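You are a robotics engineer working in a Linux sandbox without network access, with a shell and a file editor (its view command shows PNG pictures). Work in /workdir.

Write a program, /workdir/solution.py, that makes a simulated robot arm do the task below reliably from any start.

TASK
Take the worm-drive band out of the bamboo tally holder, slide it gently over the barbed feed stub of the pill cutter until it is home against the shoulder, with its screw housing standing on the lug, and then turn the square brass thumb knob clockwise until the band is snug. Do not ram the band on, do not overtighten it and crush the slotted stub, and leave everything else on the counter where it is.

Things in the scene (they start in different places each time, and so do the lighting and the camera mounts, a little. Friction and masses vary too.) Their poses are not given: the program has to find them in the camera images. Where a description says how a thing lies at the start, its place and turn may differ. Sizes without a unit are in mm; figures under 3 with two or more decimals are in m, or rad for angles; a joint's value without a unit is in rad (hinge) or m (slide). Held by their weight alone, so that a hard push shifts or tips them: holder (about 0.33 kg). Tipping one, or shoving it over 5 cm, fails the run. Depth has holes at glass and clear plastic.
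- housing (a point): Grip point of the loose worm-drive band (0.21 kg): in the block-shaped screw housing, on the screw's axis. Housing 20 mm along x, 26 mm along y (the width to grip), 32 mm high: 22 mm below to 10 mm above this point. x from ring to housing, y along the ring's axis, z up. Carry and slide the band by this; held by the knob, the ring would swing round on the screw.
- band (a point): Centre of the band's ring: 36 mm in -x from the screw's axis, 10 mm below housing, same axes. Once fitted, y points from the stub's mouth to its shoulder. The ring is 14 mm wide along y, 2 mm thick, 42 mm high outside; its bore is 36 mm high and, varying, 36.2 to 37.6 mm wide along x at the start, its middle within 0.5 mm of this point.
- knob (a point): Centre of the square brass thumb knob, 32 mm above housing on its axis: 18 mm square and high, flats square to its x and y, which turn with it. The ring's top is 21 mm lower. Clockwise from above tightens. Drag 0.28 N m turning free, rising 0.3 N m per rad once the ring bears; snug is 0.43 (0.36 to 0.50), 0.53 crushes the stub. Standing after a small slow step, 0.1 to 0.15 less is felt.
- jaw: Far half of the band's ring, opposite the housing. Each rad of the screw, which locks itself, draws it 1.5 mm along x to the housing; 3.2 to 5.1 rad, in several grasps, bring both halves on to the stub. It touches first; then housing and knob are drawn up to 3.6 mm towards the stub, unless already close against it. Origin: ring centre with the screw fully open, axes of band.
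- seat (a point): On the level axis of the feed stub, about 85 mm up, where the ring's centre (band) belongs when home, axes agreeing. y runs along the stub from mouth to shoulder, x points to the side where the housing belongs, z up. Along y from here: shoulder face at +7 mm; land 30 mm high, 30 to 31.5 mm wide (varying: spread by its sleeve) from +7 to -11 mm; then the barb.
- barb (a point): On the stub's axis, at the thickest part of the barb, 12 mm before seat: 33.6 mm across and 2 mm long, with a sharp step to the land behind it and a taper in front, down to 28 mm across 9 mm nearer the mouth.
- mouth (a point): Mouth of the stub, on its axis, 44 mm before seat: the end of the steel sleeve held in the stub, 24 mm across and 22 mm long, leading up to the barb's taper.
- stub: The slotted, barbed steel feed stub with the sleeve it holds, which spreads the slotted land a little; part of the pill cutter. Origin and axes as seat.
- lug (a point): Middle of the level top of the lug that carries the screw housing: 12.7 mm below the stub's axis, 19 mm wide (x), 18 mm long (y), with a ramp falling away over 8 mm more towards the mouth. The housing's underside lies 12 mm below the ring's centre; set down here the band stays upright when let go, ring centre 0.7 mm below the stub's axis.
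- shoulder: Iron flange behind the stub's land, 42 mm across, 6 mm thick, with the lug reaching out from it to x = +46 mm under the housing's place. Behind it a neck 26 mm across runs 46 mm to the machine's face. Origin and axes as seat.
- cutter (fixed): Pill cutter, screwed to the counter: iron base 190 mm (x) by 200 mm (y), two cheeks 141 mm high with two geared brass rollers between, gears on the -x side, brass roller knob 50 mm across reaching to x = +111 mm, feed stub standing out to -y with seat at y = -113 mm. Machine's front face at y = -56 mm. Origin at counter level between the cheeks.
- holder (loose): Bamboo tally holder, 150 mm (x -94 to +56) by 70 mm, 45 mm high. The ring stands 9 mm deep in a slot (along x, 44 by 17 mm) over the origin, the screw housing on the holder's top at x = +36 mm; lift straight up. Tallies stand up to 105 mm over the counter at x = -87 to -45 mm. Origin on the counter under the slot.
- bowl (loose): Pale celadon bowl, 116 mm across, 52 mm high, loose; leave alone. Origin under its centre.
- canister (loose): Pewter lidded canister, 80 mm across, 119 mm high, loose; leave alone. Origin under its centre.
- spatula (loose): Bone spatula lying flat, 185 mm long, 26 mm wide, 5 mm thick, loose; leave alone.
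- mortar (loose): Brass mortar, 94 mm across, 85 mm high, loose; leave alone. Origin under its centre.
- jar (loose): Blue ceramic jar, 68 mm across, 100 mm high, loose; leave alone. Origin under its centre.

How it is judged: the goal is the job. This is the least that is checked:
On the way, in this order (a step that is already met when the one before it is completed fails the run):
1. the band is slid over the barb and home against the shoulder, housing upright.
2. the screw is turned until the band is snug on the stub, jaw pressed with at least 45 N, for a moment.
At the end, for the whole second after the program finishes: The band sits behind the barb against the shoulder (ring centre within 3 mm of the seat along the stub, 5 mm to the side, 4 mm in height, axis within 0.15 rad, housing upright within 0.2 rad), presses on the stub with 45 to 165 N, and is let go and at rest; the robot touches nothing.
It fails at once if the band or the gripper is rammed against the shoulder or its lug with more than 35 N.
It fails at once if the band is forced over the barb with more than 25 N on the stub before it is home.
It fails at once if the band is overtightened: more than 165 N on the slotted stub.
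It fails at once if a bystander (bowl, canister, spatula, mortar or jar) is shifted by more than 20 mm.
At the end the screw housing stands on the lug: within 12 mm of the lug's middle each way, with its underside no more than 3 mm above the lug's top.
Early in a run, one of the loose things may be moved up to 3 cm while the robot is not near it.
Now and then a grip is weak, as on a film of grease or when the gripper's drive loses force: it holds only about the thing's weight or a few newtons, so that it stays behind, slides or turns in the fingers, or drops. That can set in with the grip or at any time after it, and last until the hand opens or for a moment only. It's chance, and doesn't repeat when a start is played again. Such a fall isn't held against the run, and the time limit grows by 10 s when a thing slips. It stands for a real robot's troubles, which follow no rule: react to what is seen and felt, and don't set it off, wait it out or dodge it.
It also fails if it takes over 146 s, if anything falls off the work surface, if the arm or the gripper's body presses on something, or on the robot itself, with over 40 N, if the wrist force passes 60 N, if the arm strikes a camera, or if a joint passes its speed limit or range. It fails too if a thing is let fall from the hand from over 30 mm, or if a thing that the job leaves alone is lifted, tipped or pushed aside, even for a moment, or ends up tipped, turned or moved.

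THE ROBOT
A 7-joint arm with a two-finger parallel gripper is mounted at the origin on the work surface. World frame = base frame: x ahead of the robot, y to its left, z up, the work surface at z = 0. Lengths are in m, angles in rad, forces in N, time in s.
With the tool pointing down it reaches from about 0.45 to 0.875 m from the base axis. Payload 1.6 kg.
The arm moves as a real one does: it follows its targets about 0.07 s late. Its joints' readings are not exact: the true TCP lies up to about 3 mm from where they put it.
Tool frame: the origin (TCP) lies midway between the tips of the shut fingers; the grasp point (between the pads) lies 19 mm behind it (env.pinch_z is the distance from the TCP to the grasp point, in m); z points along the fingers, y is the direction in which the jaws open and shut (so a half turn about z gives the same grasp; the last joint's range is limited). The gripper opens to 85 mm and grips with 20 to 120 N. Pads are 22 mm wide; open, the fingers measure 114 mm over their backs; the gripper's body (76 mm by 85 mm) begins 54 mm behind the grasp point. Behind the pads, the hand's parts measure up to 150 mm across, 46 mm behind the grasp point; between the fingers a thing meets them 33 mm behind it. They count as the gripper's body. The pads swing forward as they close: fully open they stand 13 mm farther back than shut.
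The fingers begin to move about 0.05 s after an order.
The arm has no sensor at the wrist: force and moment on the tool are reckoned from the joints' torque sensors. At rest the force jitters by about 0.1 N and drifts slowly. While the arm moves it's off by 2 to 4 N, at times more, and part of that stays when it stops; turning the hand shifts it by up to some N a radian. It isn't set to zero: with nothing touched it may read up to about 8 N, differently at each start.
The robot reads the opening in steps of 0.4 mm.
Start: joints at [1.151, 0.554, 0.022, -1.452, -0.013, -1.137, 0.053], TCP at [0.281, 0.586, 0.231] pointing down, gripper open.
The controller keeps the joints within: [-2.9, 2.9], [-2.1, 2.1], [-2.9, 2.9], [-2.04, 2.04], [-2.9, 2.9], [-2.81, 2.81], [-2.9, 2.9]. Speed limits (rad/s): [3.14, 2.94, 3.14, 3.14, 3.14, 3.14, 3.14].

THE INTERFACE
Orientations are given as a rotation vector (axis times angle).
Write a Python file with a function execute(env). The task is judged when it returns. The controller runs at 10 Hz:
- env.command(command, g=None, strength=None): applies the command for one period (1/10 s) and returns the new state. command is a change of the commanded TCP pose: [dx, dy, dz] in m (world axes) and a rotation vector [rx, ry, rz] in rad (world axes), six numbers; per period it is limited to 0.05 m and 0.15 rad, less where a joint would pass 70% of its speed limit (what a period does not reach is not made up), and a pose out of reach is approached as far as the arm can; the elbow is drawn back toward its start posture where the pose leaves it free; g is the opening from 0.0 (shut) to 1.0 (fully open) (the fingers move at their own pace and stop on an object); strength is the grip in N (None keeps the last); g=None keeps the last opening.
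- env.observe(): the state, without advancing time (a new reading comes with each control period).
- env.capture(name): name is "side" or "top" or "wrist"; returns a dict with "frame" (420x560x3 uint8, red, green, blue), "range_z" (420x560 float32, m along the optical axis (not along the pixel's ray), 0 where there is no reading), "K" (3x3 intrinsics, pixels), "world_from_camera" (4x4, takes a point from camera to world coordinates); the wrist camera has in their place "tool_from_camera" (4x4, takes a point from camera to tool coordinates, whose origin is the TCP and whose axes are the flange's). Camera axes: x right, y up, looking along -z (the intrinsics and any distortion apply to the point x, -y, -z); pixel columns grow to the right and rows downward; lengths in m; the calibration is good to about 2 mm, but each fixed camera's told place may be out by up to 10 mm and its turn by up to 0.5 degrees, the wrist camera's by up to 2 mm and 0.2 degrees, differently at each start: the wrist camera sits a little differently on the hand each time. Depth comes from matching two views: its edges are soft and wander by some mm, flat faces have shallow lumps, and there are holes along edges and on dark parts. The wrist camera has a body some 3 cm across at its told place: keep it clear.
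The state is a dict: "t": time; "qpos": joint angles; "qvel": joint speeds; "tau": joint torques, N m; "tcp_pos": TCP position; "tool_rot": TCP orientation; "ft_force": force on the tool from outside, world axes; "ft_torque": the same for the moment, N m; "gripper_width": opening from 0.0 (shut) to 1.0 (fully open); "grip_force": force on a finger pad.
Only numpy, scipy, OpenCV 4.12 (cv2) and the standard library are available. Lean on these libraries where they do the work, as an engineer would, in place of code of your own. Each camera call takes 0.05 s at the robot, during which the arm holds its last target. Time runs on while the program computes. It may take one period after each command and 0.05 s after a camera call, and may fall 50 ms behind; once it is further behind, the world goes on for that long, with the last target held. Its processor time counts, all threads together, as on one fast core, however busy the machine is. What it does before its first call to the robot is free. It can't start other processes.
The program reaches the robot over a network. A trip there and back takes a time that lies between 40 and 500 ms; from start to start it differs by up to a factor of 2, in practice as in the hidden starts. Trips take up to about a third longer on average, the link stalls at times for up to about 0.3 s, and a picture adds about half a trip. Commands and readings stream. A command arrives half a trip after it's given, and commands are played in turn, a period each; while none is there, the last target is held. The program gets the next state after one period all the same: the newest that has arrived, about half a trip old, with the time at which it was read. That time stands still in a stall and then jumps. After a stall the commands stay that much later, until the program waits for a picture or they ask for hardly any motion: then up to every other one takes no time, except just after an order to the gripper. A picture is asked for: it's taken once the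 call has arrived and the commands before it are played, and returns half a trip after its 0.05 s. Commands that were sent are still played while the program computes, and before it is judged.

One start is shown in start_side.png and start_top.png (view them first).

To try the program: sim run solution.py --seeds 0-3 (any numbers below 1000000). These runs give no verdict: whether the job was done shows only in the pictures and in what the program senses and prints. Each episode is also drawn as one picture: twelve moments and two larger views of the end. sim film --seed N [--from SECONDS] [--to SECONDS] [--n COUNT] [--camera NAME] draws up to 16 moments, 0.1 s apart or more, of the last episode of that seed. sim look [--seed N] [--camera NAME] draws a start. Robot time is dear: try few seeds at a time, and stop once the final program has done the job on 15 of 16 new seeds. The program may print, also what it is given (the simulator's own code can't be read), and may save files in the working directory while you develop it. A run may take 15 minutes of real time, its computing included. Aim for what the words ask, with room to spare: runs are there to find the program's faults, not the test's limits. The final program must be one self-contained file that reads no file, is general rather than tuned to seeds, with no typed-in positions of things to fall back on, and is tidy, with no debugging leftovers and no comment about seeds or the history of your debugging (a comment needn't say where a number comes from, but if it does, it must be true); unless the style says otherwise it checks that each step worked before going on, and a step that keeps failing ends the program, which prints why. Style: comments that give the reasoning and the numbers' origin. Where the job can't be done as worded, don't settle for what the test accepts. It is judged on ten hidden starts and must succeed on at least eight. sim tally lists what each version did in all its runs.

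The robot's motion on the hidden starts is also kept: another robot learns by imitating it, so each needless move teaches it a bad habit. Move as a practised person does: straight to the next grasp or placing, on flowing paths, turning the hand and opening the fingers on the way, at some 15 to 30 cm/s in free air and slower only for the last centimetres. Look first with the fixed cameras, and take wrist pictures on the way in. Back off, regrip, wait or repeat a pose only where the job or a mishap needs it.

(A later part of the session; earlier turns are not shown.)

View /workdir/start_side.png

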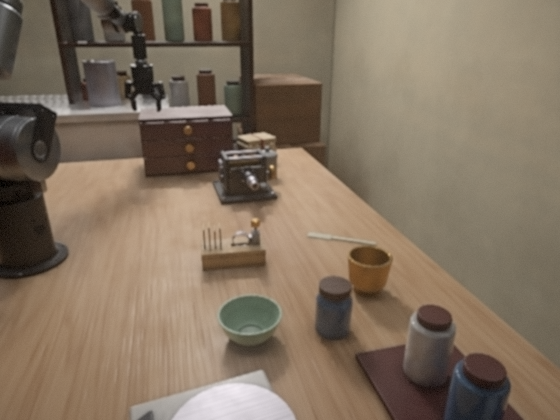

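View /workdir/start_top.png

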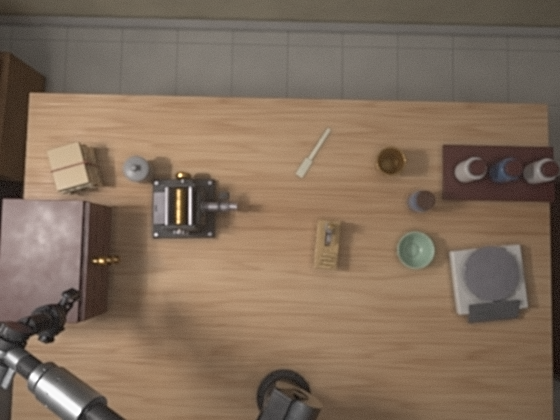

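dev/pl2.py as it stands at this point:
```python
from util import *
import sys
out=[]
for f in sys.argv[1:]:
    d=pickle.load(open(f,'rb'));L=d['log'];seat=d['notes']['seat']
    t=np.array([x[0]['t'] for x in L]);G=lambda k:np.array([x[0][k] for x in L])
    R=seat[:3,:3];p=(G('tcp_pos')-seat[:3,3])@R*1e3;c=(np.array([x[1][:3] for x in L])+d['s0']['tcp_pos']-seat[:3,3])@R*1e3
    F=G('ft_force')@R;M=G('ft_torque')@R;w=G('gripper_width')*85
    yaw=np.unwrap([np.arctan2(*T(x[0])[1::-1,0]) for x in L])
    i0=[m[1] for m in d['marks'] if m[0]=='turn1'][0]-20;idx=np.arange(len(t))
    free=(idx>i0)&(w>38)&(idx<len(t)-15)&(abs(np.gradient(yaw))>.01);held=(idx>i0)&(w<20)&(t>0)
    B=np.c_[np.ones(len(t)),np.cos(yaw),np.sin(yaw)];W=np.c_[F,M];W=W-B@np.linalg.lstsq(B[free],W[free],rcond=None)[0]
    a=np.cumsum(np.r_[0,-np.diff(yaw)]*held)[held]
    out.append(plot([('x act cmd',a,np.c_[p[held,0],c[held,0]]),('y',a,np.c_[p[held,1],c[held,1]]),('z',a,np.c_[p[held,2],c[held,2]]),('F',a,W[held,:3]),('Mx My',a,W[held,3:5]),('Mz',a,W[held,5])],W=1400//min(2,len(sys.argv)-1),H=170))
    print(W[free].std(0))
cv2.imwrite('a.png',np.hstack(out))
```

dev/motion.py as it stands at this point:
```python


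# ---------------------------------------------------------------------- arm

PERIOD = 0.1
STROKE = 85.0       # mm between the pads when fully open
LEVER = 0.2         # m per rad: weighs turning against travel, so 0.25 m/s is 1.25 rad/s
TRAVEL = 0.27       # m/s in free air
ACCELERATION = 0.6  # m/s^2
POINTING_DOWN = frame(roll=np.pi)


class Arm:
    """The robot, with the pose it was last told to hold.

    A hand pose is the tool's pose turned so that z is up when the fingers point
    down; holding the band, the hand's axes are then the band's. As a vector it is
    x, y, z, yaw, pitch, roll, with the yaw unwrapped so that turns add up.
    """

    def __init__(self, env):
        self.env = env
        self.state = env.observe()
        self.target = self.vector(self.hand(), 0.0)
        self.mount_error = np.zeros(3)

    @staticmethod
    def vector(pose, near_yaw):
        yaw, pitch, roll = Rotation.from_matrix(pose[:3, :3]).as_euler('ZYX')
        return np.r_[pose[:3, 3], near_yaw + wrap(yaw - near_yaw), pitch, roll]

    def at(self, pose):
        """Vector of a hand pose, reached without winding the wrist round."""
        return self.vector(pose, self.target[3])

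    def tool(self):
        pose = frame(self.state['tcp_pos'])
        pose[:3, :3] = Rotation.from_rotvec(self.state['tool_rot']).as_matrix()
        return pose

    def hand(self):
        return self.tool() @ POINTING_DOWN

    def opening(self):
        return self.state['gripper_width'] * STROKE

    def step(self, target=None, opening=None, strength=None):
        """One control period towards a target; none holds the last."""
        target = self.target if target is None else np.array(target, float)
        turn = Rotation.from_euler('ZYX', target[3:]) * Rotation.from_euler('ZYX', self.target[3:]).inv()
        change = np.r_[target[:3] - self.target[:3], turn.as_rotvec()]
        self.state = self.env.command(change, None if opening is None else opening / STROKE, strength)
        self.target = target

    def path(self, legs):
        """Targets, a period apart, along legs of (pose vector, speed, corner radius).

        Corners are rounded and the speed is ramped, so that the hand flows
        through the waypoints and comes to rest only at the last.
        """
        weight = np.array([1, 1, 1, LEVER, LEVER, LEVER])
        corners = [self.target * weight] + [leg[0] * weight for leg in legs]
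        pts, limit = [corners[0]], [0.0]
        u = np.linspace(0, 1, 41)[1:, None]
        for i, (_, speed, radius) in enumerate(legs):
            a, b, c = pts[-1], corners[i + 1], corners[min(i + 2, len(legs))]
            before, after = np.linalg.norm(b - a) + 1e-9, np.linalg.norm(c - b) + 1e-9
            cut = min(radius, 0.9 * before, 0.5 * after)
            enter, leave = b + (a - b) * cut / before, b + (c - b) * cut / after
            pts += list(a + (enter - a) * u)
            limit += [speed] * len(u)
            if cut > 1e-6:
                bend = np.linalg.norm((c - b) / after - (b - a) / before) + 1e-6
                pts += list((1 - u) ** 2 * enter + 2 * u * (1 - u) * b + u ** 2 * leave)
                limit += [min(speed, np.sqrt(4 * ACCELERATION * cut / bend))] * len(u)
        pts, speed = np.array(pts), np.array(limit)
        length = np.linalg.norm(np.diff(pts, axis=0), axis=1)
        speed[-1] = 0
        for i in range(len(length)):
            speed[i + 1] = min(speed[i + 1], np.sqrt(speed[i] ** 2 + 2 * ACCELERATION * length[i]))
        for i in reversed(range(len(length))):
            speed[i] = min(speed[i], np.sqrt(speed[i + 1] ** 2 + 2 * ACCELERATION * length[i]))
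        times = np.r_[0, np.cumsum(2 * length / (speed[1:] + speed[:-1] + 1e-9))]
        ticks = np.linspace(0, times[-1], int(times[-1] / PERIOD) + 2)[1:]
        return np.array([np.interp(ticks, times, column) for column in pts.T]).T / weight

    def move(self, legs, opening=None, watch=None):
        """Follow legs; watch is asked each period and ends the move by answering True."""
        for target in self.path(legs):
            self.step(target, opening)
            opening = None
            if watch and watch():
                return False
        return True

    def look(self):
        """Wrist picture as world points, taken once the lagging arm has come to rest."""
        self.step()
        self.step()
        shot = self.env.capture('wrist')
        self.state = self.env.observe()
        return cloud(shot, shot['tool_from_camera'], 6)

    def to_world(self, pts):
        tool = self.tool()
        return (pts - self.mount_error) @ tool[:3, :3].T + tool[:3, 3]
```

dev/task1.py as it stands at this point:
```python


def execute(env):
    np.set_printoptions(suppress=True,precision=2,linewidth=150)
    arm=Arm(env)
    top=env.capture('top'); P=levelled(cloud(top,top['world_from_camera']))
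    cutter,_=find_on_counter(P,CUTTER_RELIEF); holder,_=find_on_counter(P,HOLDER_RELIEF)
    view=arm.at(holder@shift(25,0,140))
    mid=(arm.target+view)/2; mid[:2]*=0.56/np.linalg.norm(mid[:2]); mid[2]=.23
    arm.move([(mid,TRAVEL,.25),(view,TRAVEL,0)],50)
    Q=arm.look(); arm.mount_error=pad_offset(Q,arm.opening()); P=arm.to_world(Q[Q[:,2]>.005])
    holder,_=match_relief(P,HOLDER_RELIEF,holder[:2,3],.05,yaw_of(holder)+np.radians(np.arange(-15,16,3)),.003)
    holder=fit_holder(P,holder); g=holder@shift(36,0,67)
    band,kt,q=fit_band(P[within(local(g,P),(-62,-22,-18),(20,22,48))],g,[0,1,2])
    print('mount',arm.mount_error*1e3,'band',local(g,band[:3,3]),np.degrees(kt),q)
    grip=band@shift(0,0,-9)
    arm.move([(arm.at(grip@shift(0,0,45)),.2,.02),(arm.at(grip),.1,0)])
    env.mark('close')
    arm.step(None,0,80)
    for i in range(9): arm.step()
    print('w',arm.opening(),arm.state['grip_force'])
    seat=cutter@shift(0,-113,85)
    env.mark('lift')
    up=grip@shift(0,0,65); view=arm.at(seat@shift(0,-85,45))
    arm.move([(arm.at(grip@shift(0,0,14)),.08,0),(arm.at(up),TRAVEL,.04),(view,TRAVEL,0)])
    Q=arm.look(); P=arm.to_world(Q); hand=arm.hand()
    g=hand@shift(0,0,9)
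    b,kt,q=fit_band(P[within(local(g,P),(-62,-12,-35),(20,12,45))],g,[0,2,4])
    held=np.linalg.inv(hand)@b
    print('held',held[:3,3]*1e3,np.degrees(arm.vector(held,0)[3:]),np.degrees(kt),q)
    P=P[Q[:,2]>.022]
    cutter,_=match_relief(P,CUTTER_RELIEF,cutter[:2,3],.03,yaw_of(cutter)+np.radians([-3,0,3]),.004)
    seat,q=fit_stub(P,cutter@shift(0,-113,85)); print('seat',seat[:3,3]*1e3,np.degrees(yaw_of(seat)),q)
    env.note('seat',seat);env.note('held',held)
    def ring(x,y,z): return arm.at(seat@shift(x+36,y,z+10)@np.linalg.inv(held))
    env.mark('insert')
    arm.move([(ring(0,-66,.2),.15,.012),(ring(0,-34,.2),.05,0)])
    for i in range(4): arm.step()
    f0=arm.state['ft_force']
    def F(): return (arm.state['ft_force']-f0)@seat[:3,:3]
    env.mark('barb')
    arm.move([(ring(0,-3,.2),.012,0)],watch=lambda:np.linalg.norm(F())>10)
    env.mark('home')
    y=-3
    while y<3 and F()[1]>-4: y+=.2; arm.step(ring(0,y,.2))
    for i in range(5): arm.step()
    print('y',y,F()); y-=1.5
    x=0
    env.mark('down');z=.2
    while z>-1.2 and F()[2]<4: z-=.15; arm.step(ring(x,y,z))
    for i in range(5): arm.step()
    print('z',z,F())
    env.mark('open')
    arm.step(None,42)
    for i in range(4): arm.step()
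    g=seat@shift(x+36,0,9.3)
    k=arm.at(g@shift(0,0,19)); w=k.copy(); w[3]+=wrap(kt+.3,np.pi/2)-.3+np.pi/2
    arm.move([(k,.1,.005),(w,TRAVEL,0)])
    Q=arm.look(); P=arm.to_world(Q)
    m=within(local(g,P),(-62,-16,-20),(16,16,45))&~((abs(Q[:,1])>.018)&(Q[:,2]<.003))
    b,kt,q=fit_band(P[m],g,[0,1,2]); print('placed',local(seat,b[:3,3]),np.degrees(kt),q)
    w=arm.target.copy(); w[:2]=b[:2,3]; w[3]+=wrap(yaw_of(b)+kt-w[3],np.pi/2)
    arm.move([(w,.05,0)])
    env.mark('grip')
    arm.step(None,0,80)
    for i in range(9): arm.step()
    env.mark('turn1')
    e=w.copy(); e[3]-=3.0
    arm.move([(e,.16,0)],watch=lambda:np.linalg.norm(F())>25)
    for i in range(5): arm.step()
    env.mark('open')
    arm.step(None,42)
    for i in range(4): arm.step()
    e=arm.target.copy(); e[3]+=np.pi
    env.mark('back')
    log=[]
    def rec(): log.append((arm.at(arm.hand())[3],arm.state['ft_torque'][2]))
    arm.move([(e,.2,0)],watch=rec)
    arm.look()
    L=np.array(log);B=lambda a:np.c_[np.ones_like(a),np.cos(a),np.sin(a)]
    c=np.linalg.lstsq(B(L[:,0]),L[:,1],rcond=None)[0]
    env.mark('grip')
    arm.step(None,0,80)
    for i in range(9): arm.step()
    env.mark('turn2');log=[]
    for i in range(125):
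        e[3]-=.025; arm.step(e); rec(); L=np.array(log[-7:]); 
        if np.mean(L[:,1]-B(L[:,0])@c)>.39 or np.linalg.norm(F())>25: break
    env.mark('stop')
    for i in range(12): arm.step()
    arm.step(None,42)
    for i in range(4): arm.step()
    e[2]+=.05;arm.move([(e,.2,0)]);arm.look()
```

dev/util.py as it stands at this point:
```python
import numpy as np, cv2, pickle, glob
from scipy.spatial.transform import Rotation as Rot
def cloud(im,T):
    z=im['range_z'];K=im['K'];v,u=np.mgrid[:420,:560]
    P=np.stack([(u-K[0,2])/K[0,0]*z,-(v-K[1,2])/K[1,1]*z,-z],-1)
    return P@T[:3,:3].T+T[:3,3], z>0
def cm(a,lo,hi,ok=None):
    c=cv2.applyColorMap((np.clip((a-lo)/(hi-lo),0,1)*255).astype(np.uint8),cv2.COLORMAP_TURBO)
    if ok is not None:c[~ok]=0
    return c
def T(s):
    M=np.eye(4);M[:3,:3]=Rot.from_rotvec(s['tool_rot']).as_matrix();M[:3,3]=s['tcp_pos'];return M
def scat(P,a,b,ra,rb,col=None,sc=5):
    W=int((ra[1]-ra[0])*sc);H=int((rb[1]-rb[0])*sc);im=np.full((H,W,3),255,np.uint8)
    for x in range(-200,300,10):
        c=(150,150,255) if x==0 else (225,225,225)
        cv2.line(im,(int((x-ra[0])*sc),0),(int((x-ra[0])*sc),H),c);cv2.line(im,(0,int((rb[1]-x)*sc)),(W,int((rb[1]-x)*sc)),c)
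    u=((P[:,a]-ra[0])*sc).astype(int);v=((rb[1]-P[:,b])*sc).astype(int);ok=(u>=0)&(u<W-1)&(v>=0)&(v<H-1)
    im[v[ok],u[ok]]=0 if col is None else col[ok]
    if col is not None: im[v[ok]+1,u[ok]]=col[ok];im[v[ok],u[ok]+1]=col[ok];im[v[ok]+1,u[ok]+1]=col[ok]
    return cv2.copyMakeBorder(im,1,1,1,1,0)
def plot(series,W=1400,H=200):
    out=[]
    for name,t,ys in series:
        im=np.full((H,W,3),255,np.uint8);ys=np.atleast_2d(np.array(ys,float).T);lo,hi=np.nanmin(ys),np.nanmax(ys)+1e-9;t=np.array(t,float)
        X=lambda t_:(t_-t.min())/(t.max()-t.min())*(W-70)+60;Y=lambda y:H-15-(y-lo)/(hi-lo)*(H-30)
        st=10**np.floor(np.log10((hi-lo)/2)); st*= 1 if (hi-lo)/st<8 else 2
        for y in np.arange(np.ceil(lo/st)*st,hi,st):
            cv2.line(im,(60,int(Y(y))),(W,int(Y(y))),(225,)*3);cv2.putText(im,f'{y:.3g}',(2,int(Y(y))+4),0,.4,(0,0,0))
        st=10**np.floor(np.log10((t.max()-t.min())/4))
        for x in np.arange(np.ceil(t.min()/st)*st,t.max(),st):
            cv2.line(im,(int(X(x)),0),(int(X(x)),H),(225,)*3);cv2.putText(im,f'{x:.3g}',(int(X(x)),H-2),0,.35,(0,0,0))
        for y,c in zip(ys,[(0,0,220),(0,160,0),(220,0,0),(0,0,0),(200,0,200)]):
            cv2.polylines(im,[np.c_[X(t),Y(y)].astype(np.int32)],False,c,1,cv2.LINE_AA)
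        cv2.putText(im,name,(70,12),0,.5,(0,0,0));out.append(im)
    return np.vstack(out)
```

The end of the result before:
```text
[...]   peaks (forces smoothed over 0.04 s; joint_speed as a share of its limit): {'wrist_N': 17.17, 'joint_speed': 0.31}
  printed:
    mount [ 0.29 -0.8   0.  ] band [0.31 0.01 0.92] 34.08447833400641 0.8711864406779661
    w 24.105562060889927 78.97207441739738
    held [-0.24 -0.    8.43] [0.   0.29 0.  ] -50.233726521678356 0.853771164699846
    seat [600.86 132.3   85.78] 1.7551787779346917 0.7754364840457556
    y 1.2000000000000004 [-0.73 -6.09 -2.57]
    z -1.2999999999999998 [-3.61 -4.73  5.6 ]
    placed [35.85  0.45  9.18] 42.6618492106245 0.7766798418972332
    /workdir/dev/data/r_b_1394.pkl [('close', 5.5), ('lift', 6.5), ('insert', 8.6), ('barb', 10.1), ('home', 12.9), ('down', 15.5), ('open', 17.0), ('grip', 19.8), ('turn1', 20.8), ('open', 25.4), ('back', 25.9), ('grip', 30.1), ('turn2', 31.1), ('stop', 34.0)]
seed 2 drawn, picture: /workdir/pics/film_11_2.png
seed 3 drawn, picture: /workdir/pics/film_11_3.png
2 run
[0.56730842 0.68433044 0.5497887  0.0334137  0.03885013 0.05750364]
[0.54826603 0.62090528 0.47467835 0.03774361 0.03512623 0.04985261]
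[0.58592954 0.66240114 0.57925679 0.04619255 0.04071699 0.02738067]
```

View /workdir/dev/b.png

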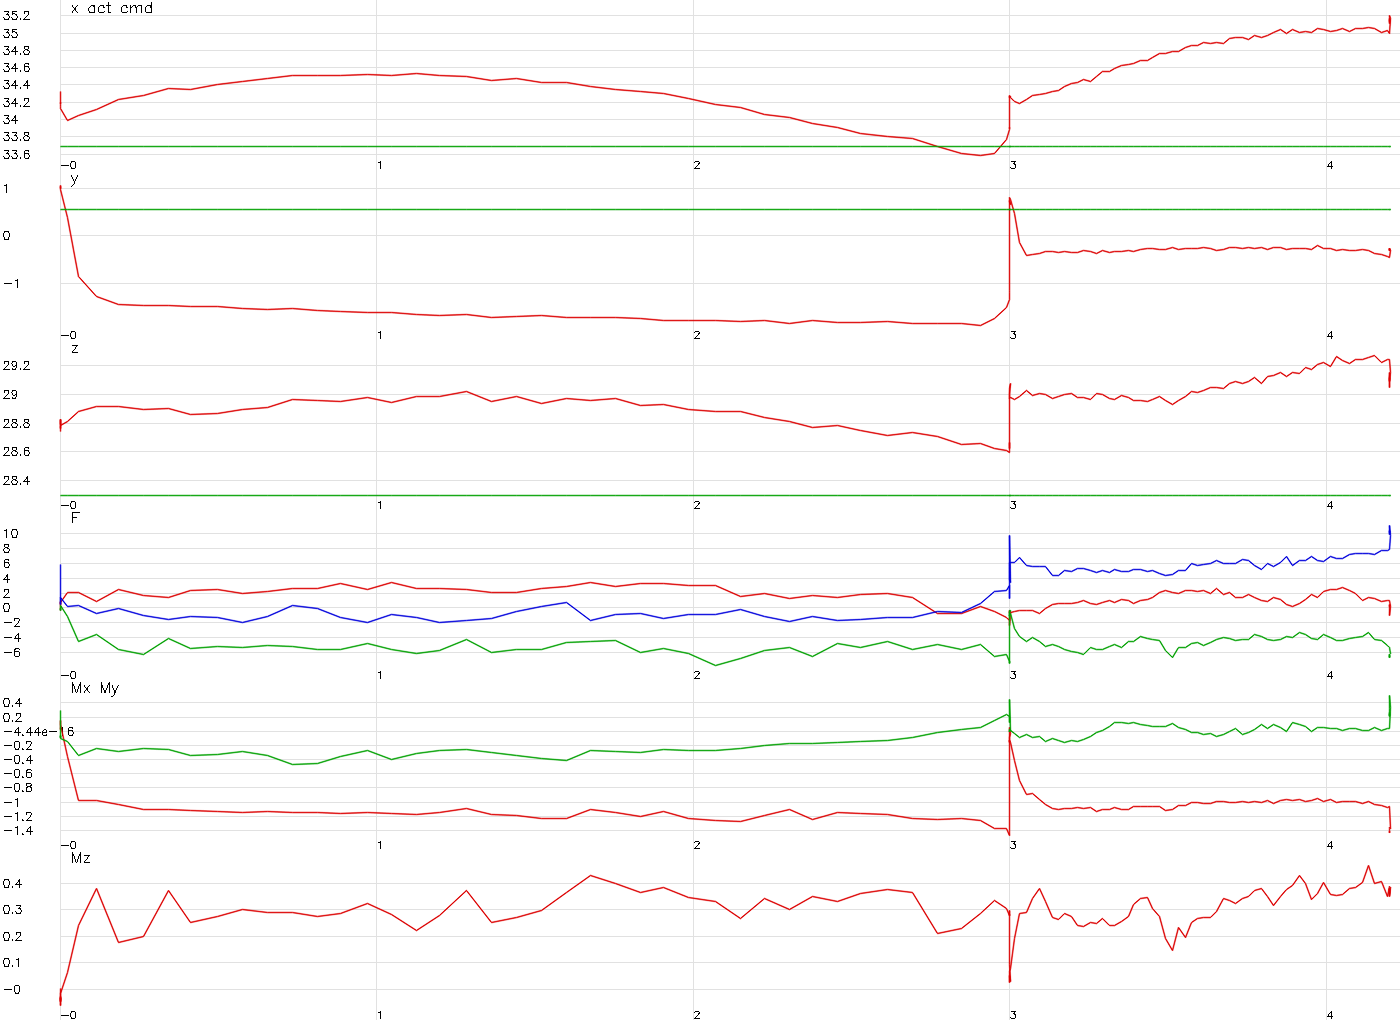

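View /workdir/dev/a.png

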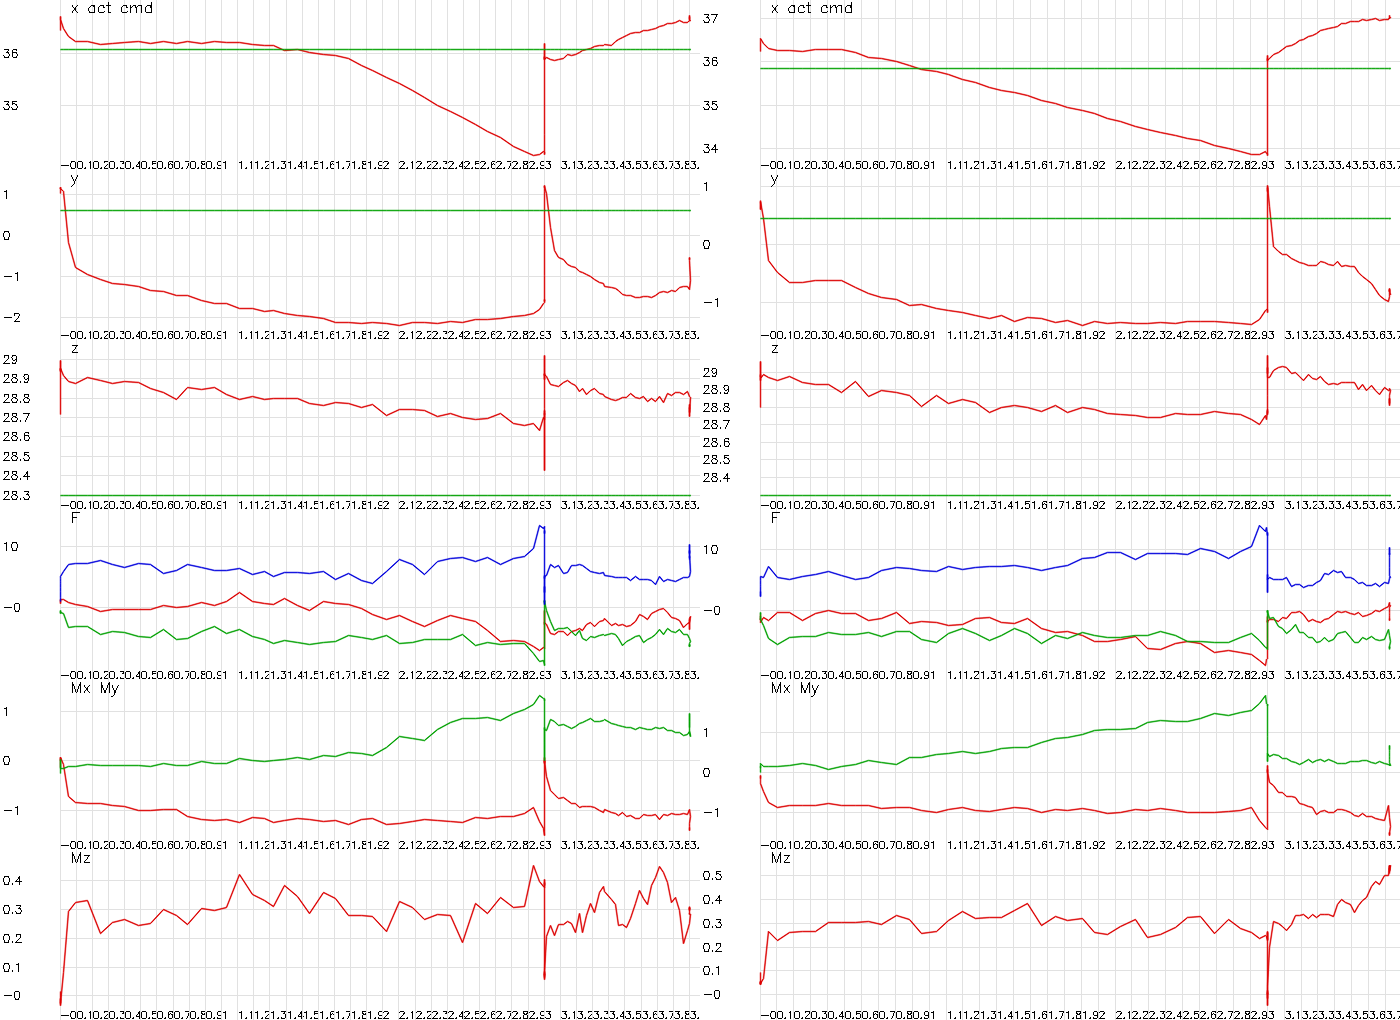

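```bash
cd /workdir/dev; cat > task2.py <<'E'


def execute(env):
    arm=Arm(env)
    p=np.array([.6,.1,.25,.2,0,0]);arm.move([(p,TRAVEL,0)],42);env.note('seat',np.eye(4))
    for i in range(10):arm.step()
    for name,v,n in(('a',-.05,100),('s',0,15),('b',-.2,60),('s',0,15),('c',.2,85),('s',0,10),('d',-.5,35),('s',0,10),('e',.5,35),('s',0,10)):
        env.mark(name)
        for i in range(n): p[3]+=v*.1;arm.step(p)
    env.mark('steps')
    for k in range(10):
        for i in range(2): p[3]-=.02;arm.step(p)
        for i in range(6): arm.step()
E
cat vision.py motion.py task2.py wrap.py | sed 's/TAG/n/' > run.py; cd ..; sim run dev/run.py --seeds 1; cd dev; cat > pl3.py <<'E'
from util import *
d=pickle.load(open(glob.glob('data/r_n_*')[0],'rb'));L=d['log'][35:]
t=np.array([x[0]['t'] for x in L]);G=lambda k:np.array([x[0][k] for x in L])
yaw=np.unwrap([np.arctan2(*T(x[0])[1::-1,0]) for x in L]);M=G('ft_torque');F=G('ft_force')
cv2.imwrite('a.png',plot([('yaw',t,yaw),('Mz',t,M[:,2]),('tau7-Mz',t,G('tau')[:,6]-M[:,2]),('Mxy',t,M[:,:2]),('F',t,F),('Mz v yaw',yaw,M[:,2])],H=210))
E
python3 pl3.py
```

View /workdir/dev/a.png

```text
seed 1: ran (50.74 s)
  peaks (forces smoothed over 0.04 s; joint_speed as a share of its limit): {'wrist_N': 0.83, 'joint_speed': 0.15}
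  printed:
    /workdir/dev/data/r_n_0127.pkl [('a', 3.7), ('s', 13.7), ('b', 15.2), ('s', 21.2), ('c', 22.7), ('s', 31.2), ('d', 32.2), ('s', 35.7), ('e', 36.7), ('s', 40.2), ('steps', 41.2)]
seed 1 drawn, picture: /workdir/pics/film_12_1.png
1 run
```

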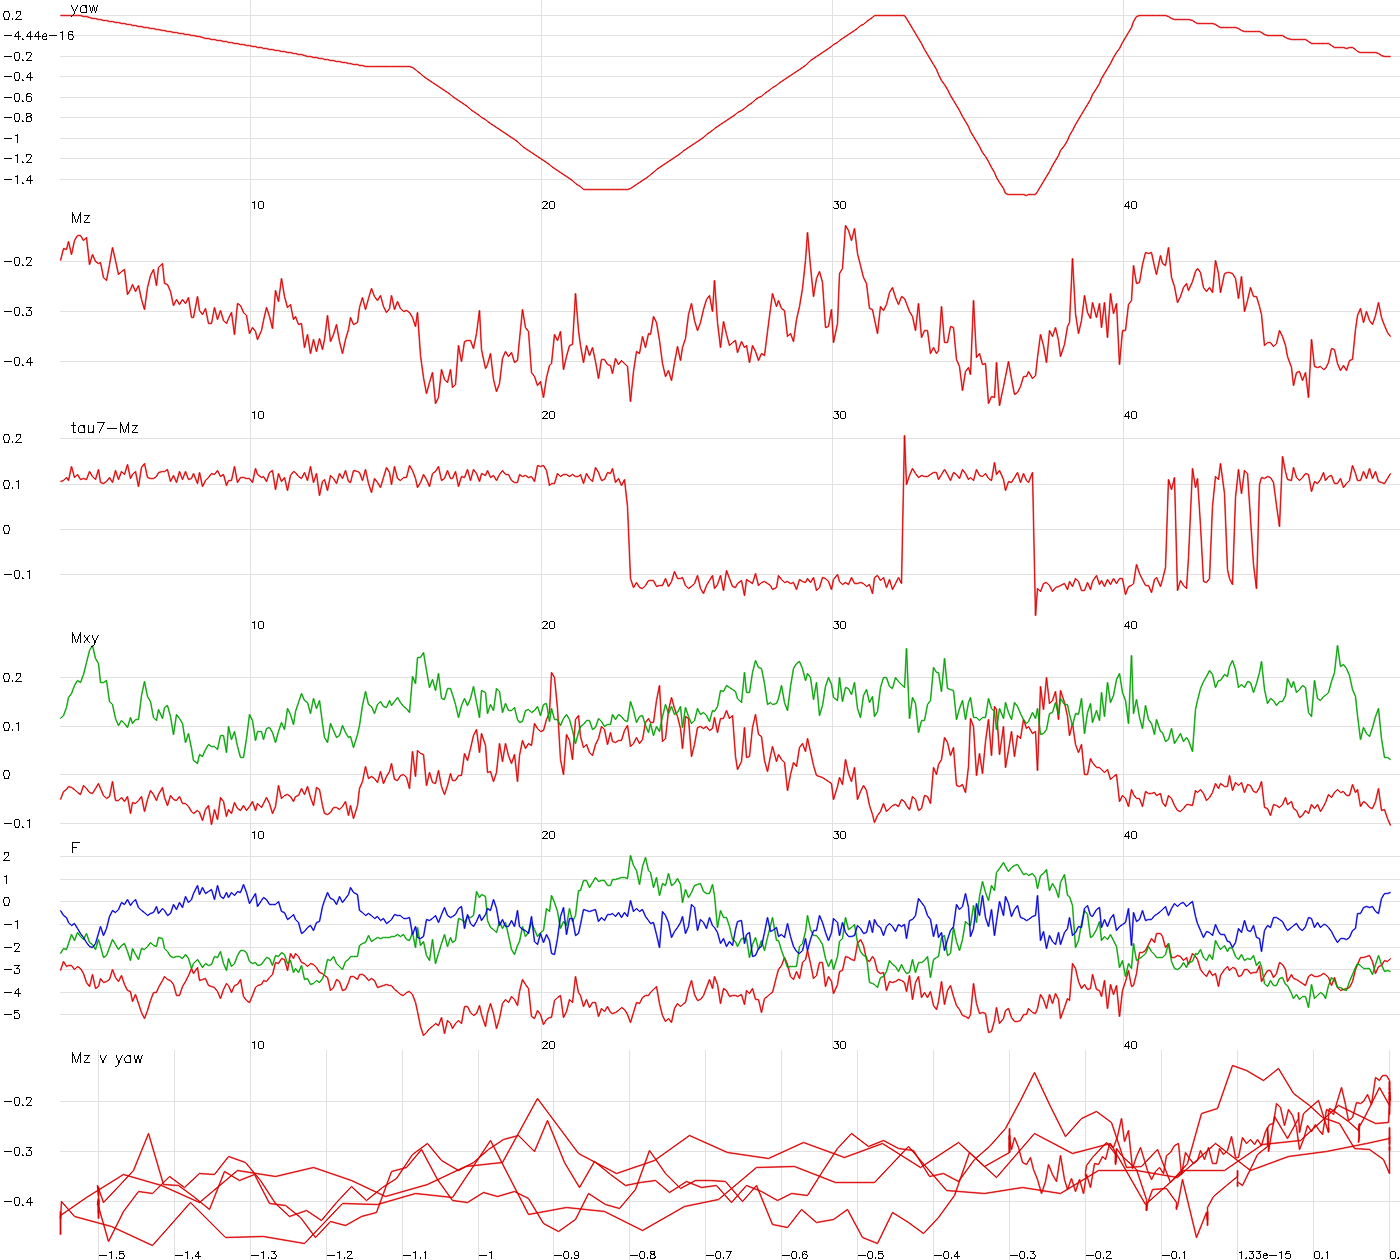

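```bash
cd /workdir/dev; cat > pl4.py <<'E'
from util import *
ser=[]
for f,a,b,v in [('data/r_n_0127.pkl','b',None,.2),('data/r_a_0127.pkl','turn2','stop',.2),('data/r_b_0164.pkl','turn2','stop',.25),('data/r_b_1394.pkl','turn2','stop',.25)]:
    d=pickle.load(open(f,'rb'));m={x[0]:x[1] for x in d['marks']}
    L=d['log'][m[a]+4:(m[b] if b else m[a]+60)+2]
    t=np.array([x[0]['t'] for x in L]);G=lambda k:np.array([x[0][k] for x in L])
    yaw=np.unwrap([np.arctan2(*T(x[0])[1::-1,0]) for x in L]);r=yaw+v*t
    ser.append((f+' lag mrad',t,np.clip((r-np.median(r))*1e3,-6,6)));ser.append(('Mz',t,G('ft_torque')[:,2]))
cv2.imwrite('a.png',plot(ser,H=150))
E
python3 pl4.py
```

View /workdir/dev/a.png

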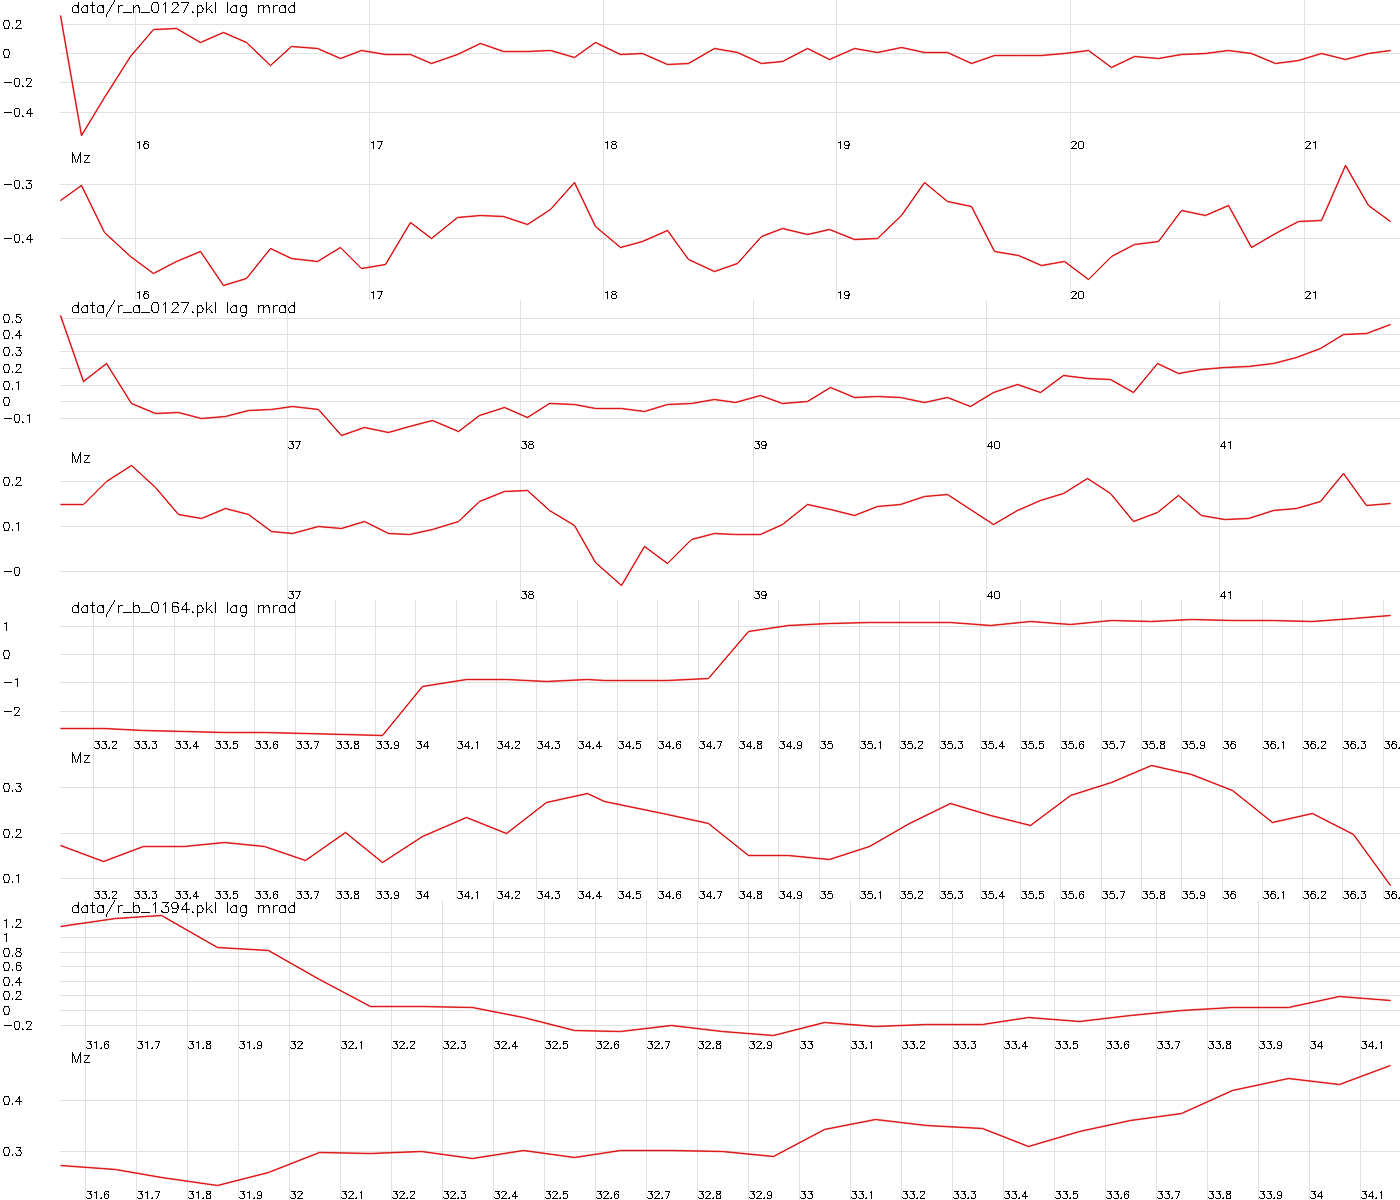

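```bash
cd /workdir/dev; python3 - <<'E'
s=open('motion.py').read()
s=s.replace("        self.mount_error =","        self.target[:3] += START_SAG\n        self.mount_error =",1).replace("POINTING_DOWN = frame(roll=np.pi)\n","POINTING_DOWN = frame(roll=np.pi)\nSTART_SAG = np.array([0.25, 0.5, 0.4]) * MM  # measured: the first reading lies this far short of the target\n")
open('motion.py','w').write(s)
s=open('task1.py').read()
a=s.index("    k=arm.at(g@shift(0,0,19))")
s=s[:a].replace("z>-1.2 and","z>-.7 and")+'''    k=arm.at(g@shift(0,0,19)); w=k.copy(); w[3]+=wrap(kt+.3,np.pi/2)-.3+np.pi/2
    arm.move([(k,.1,.005),(w,TRAVEL,0)])
    ex=seat[:3,0];turned=0;data=[]
    def rec(load):
        y=arm.at(arm.hand())[3];data.append((y,turned+w[3]-y if load else np.nan,arm.state['ft_torque'][2]))
    def post():
        D=np.array(data);th=np.arange(2.9,5.5,.02);X=np.zeros((5,len(th)));X[3]=.28;P=np.diag([1,.15**2,.15**2,.02**2,.045**2]);sse=0*th;py=D[0,0]
        for y,a,m in D:
            r=np.exp(-abs(y-py)/.09);py=y;X[4]*=r;P[4]*=r;P[:,4]*=r;P[4,4]+=.045**2*(1-r*r)
            l=np.isfinite(a);H=np.array([1,np.cos(y),np.sin(y),l,1]);e=m-H@X-(.3*np.maximum(0,a-th) if l else 0)
            S=H@P@H+.013**2;K=P@H/S;X+=np.outer(K,e);P-=np.outer(K,K)*S;sse+=e*e/S
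        p=(sse/sse.min())**(-len(D)/2);c=np.cumsum(p)/p.sum();return np.interp([.03,.5,.97],c,th),sse.min()/len(D)
    for stroke in (0,1):
        Q=arm.look(); P=arm.to_world(Q)
        m=within(local(g,P),(-62,-16,-20),(16,16,45))&~((abs(Q[:,1])>.018)&(Q[:,2]<.003))
        b,kt,q=fit_band(P[m],g,[0,1,2]); print('placed',local(seat,b[:3,3]),np.degrees(kt),q)
        w=arm.target.copy(); w[:2]=b[:2,3]; dy=wrap(yaw_of(b)+kt-w[3],np.pi/2); print('dyaw',dy)
        if stroke==0: w[3]+=dy
        arm.move([(w,.05,0)])
        env.mark('grip')
        arm.step(None,0,80)
        for i in range(7): arm.step()
        env.mark('turn%d'%(stroke+1))
        e=w.copy();e[2]+=.0005
        for i in range(200):
            if stroke==0:
                v=min(.08,.02*(i+1),w[3]*-1+e[3]+2.5)
            else:
                qs,s2=post();v=min(.04,.01*(i+1),qs[0]+.65-(turned+w[3]-e[3]),qs[1]+.58-(turned+w[3]-e[3]),w[3]*-1+e[3]+3.2)
            if v<.003 and arm.at(arm.hand())[3]-e[3]<.01: break
            e[3]-=max(v,0)
            err=(arm.state['tcp_pos']-e[:3])@ex+.0012
            e[:3]+=ex*err*.3
            arm.step(e)
            if w[3]-arm.at(arm.hand())[3]>.08 and v>0.003: rec(1)
        turned+=w[3]-e[3]
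        print('turned',turned,post())
        env.mark('open')
        arm.step(None,42)
        for i in range(5): arm.step()
        if stroke==0:
            e[3]+=np.pi;e[:3]-=ex*.0012;e[2]=w[2]
            env.mark('back')
            arm.move([(e,.25,0)],watch=lambda:rec(0))
    e[2]+=.05;arm.move([(e,.2,0)]);arm.look()
'''
open('task1.py','w').write(s)
E
cat vision.py motion.py task1.py wrap.py | sed 's/TAG/c/' > run.py; cd ..; sim run dev/run.py --seeds 2-3; cd dev; sed -i 's/st=10\*\*np.floor(np.log10((t.max()-t.min())\/4))/st=10**np.floor(np.log10((t.max()-t.min())\/4));st*=5 if (t.max()-t.min())\/st>25 else 1/' util.py; python3 pl2.py data/r_c_*
```

View /workdir/dev/a.png

```text
seed 2: ran (39.43 s, 0.47 s of it while the program computed)
  peaks (forces smoothed over 0.04 s; joint_speed as a share of its limit): {'wrist_N': 15.5, 'joint_speed': 0.34}
  printed:
    mount [-1.24 -0.53  0.  ] band [-0.77 -2.48  0.8 ] -31.602579563253975 0.8807881773399014
    w 24.105562060889927 79.45136218845846
    held [ 0.35 -0.    8.91] [ 0.    0.17 -0.  ] -31.8983733455468 0.8754636989931107
    seat [573.99  39.65  84.72] -12.259435344661412 0.9010321797207043
    y 2.600000000000001 [ 0.99 -5.66  2.03]
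    z -0.7 [-0.75 -3.24  6.89]
    placed [35.77  0.47  9.33] -29.845142757716825 0.7358997314234557
    dyaw 0.03583563406029189
    turned 2.5 (array([2.96, 4.18, 5.4 ]), np.float64(0.6244214729555754))
    placed [36.75  5.45 10.08] 68.20215632118301 0.5226006191950464
    dyaw -0.5011407887702837
    turned 4.2437760598911325 (array([3.47, 3.78, 5.24]), np.float64(1.436545938372599))
    /workdir/dev/data/r_c_0164.pkl [('close', 6.2), ('lift', 7.2), ('insert', 9.6), ('barb', 11.0), ('home', 13.8), ('down', 17.1), ('open', 18.2), ('grip', 21.2), ('turn1', 22.0), ('open', 25.7), ('back', 26.3), ('grip', 30.3), ('turn2', 31.1), ('open', 36.1)]
seed 3: ran (36.09 s, 0.5 s of it while the program computed)
  peaks (forces smoothed over 0.04 s; joint_speed as a share of its limit): {'wrist_N': 12.15, 'joint_speed': 0.34}
  printed:
    mount [ 0.29 -0.8   0.  ] band [ 0.27 -0.05  0.96] 35.33474696157773 0.8660886319845857
    w 24.105562060889927 78.86420278809965
    held [0.17 0.   8.82] [ 0.    0.23 -0.  ] -50.023309225861894 0.86152273888605
    seat [600.95 132.17  85.77] 1.9358621690357718 0.7896341463414634
    y 1.8000000000000003 [ 0.48 -5.89 -0.3 ]
    z -0.7 [-2.18 -4.36  8.04]
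    placed [35.07  0.29  8.94] 43.63085567686971 0.7643944407677035
    dyaw 0.06377720896348471
    turned 2.5 (array([2.96, 4.18, 5.4 ]), np.float64(0.3431632052886227))
    placed [33.56  5.75 10.27] -98.98580001769034 0.4340425531914894
    dyaw 0.010869789946807096
    turned 3.55 (array([2.9 , 3.  , 4.33]), np.float64(0.4214908936267709))
    /workdir/dev/data/r_c_1394.pkl [('close', 5.5), ('lift', 6.5), ('insert', 8.6), ('barb', 10.1), ('home', 12.9), ('down', 15.8), ('open', 16.9), ('grip', 19.8), ('turn1', 20.6), ('open', 24.3), ('back', 24.9), ('grip', 28.8), ('turn2', 29.6), ('open', 32.8)]
seed 2 drawn, picture: /workdir/pics/film_14_2.png
seed 3 drawn, picture: /workdir/pics/film_14_3.png
2 run
[0.55619324 0.61297056 0.69555007 0.03728347 0.04798114 0.04898228]
[0.45212711 0.81751988 0.68306993 0.05561316 0.04256966 0.03290853]
```

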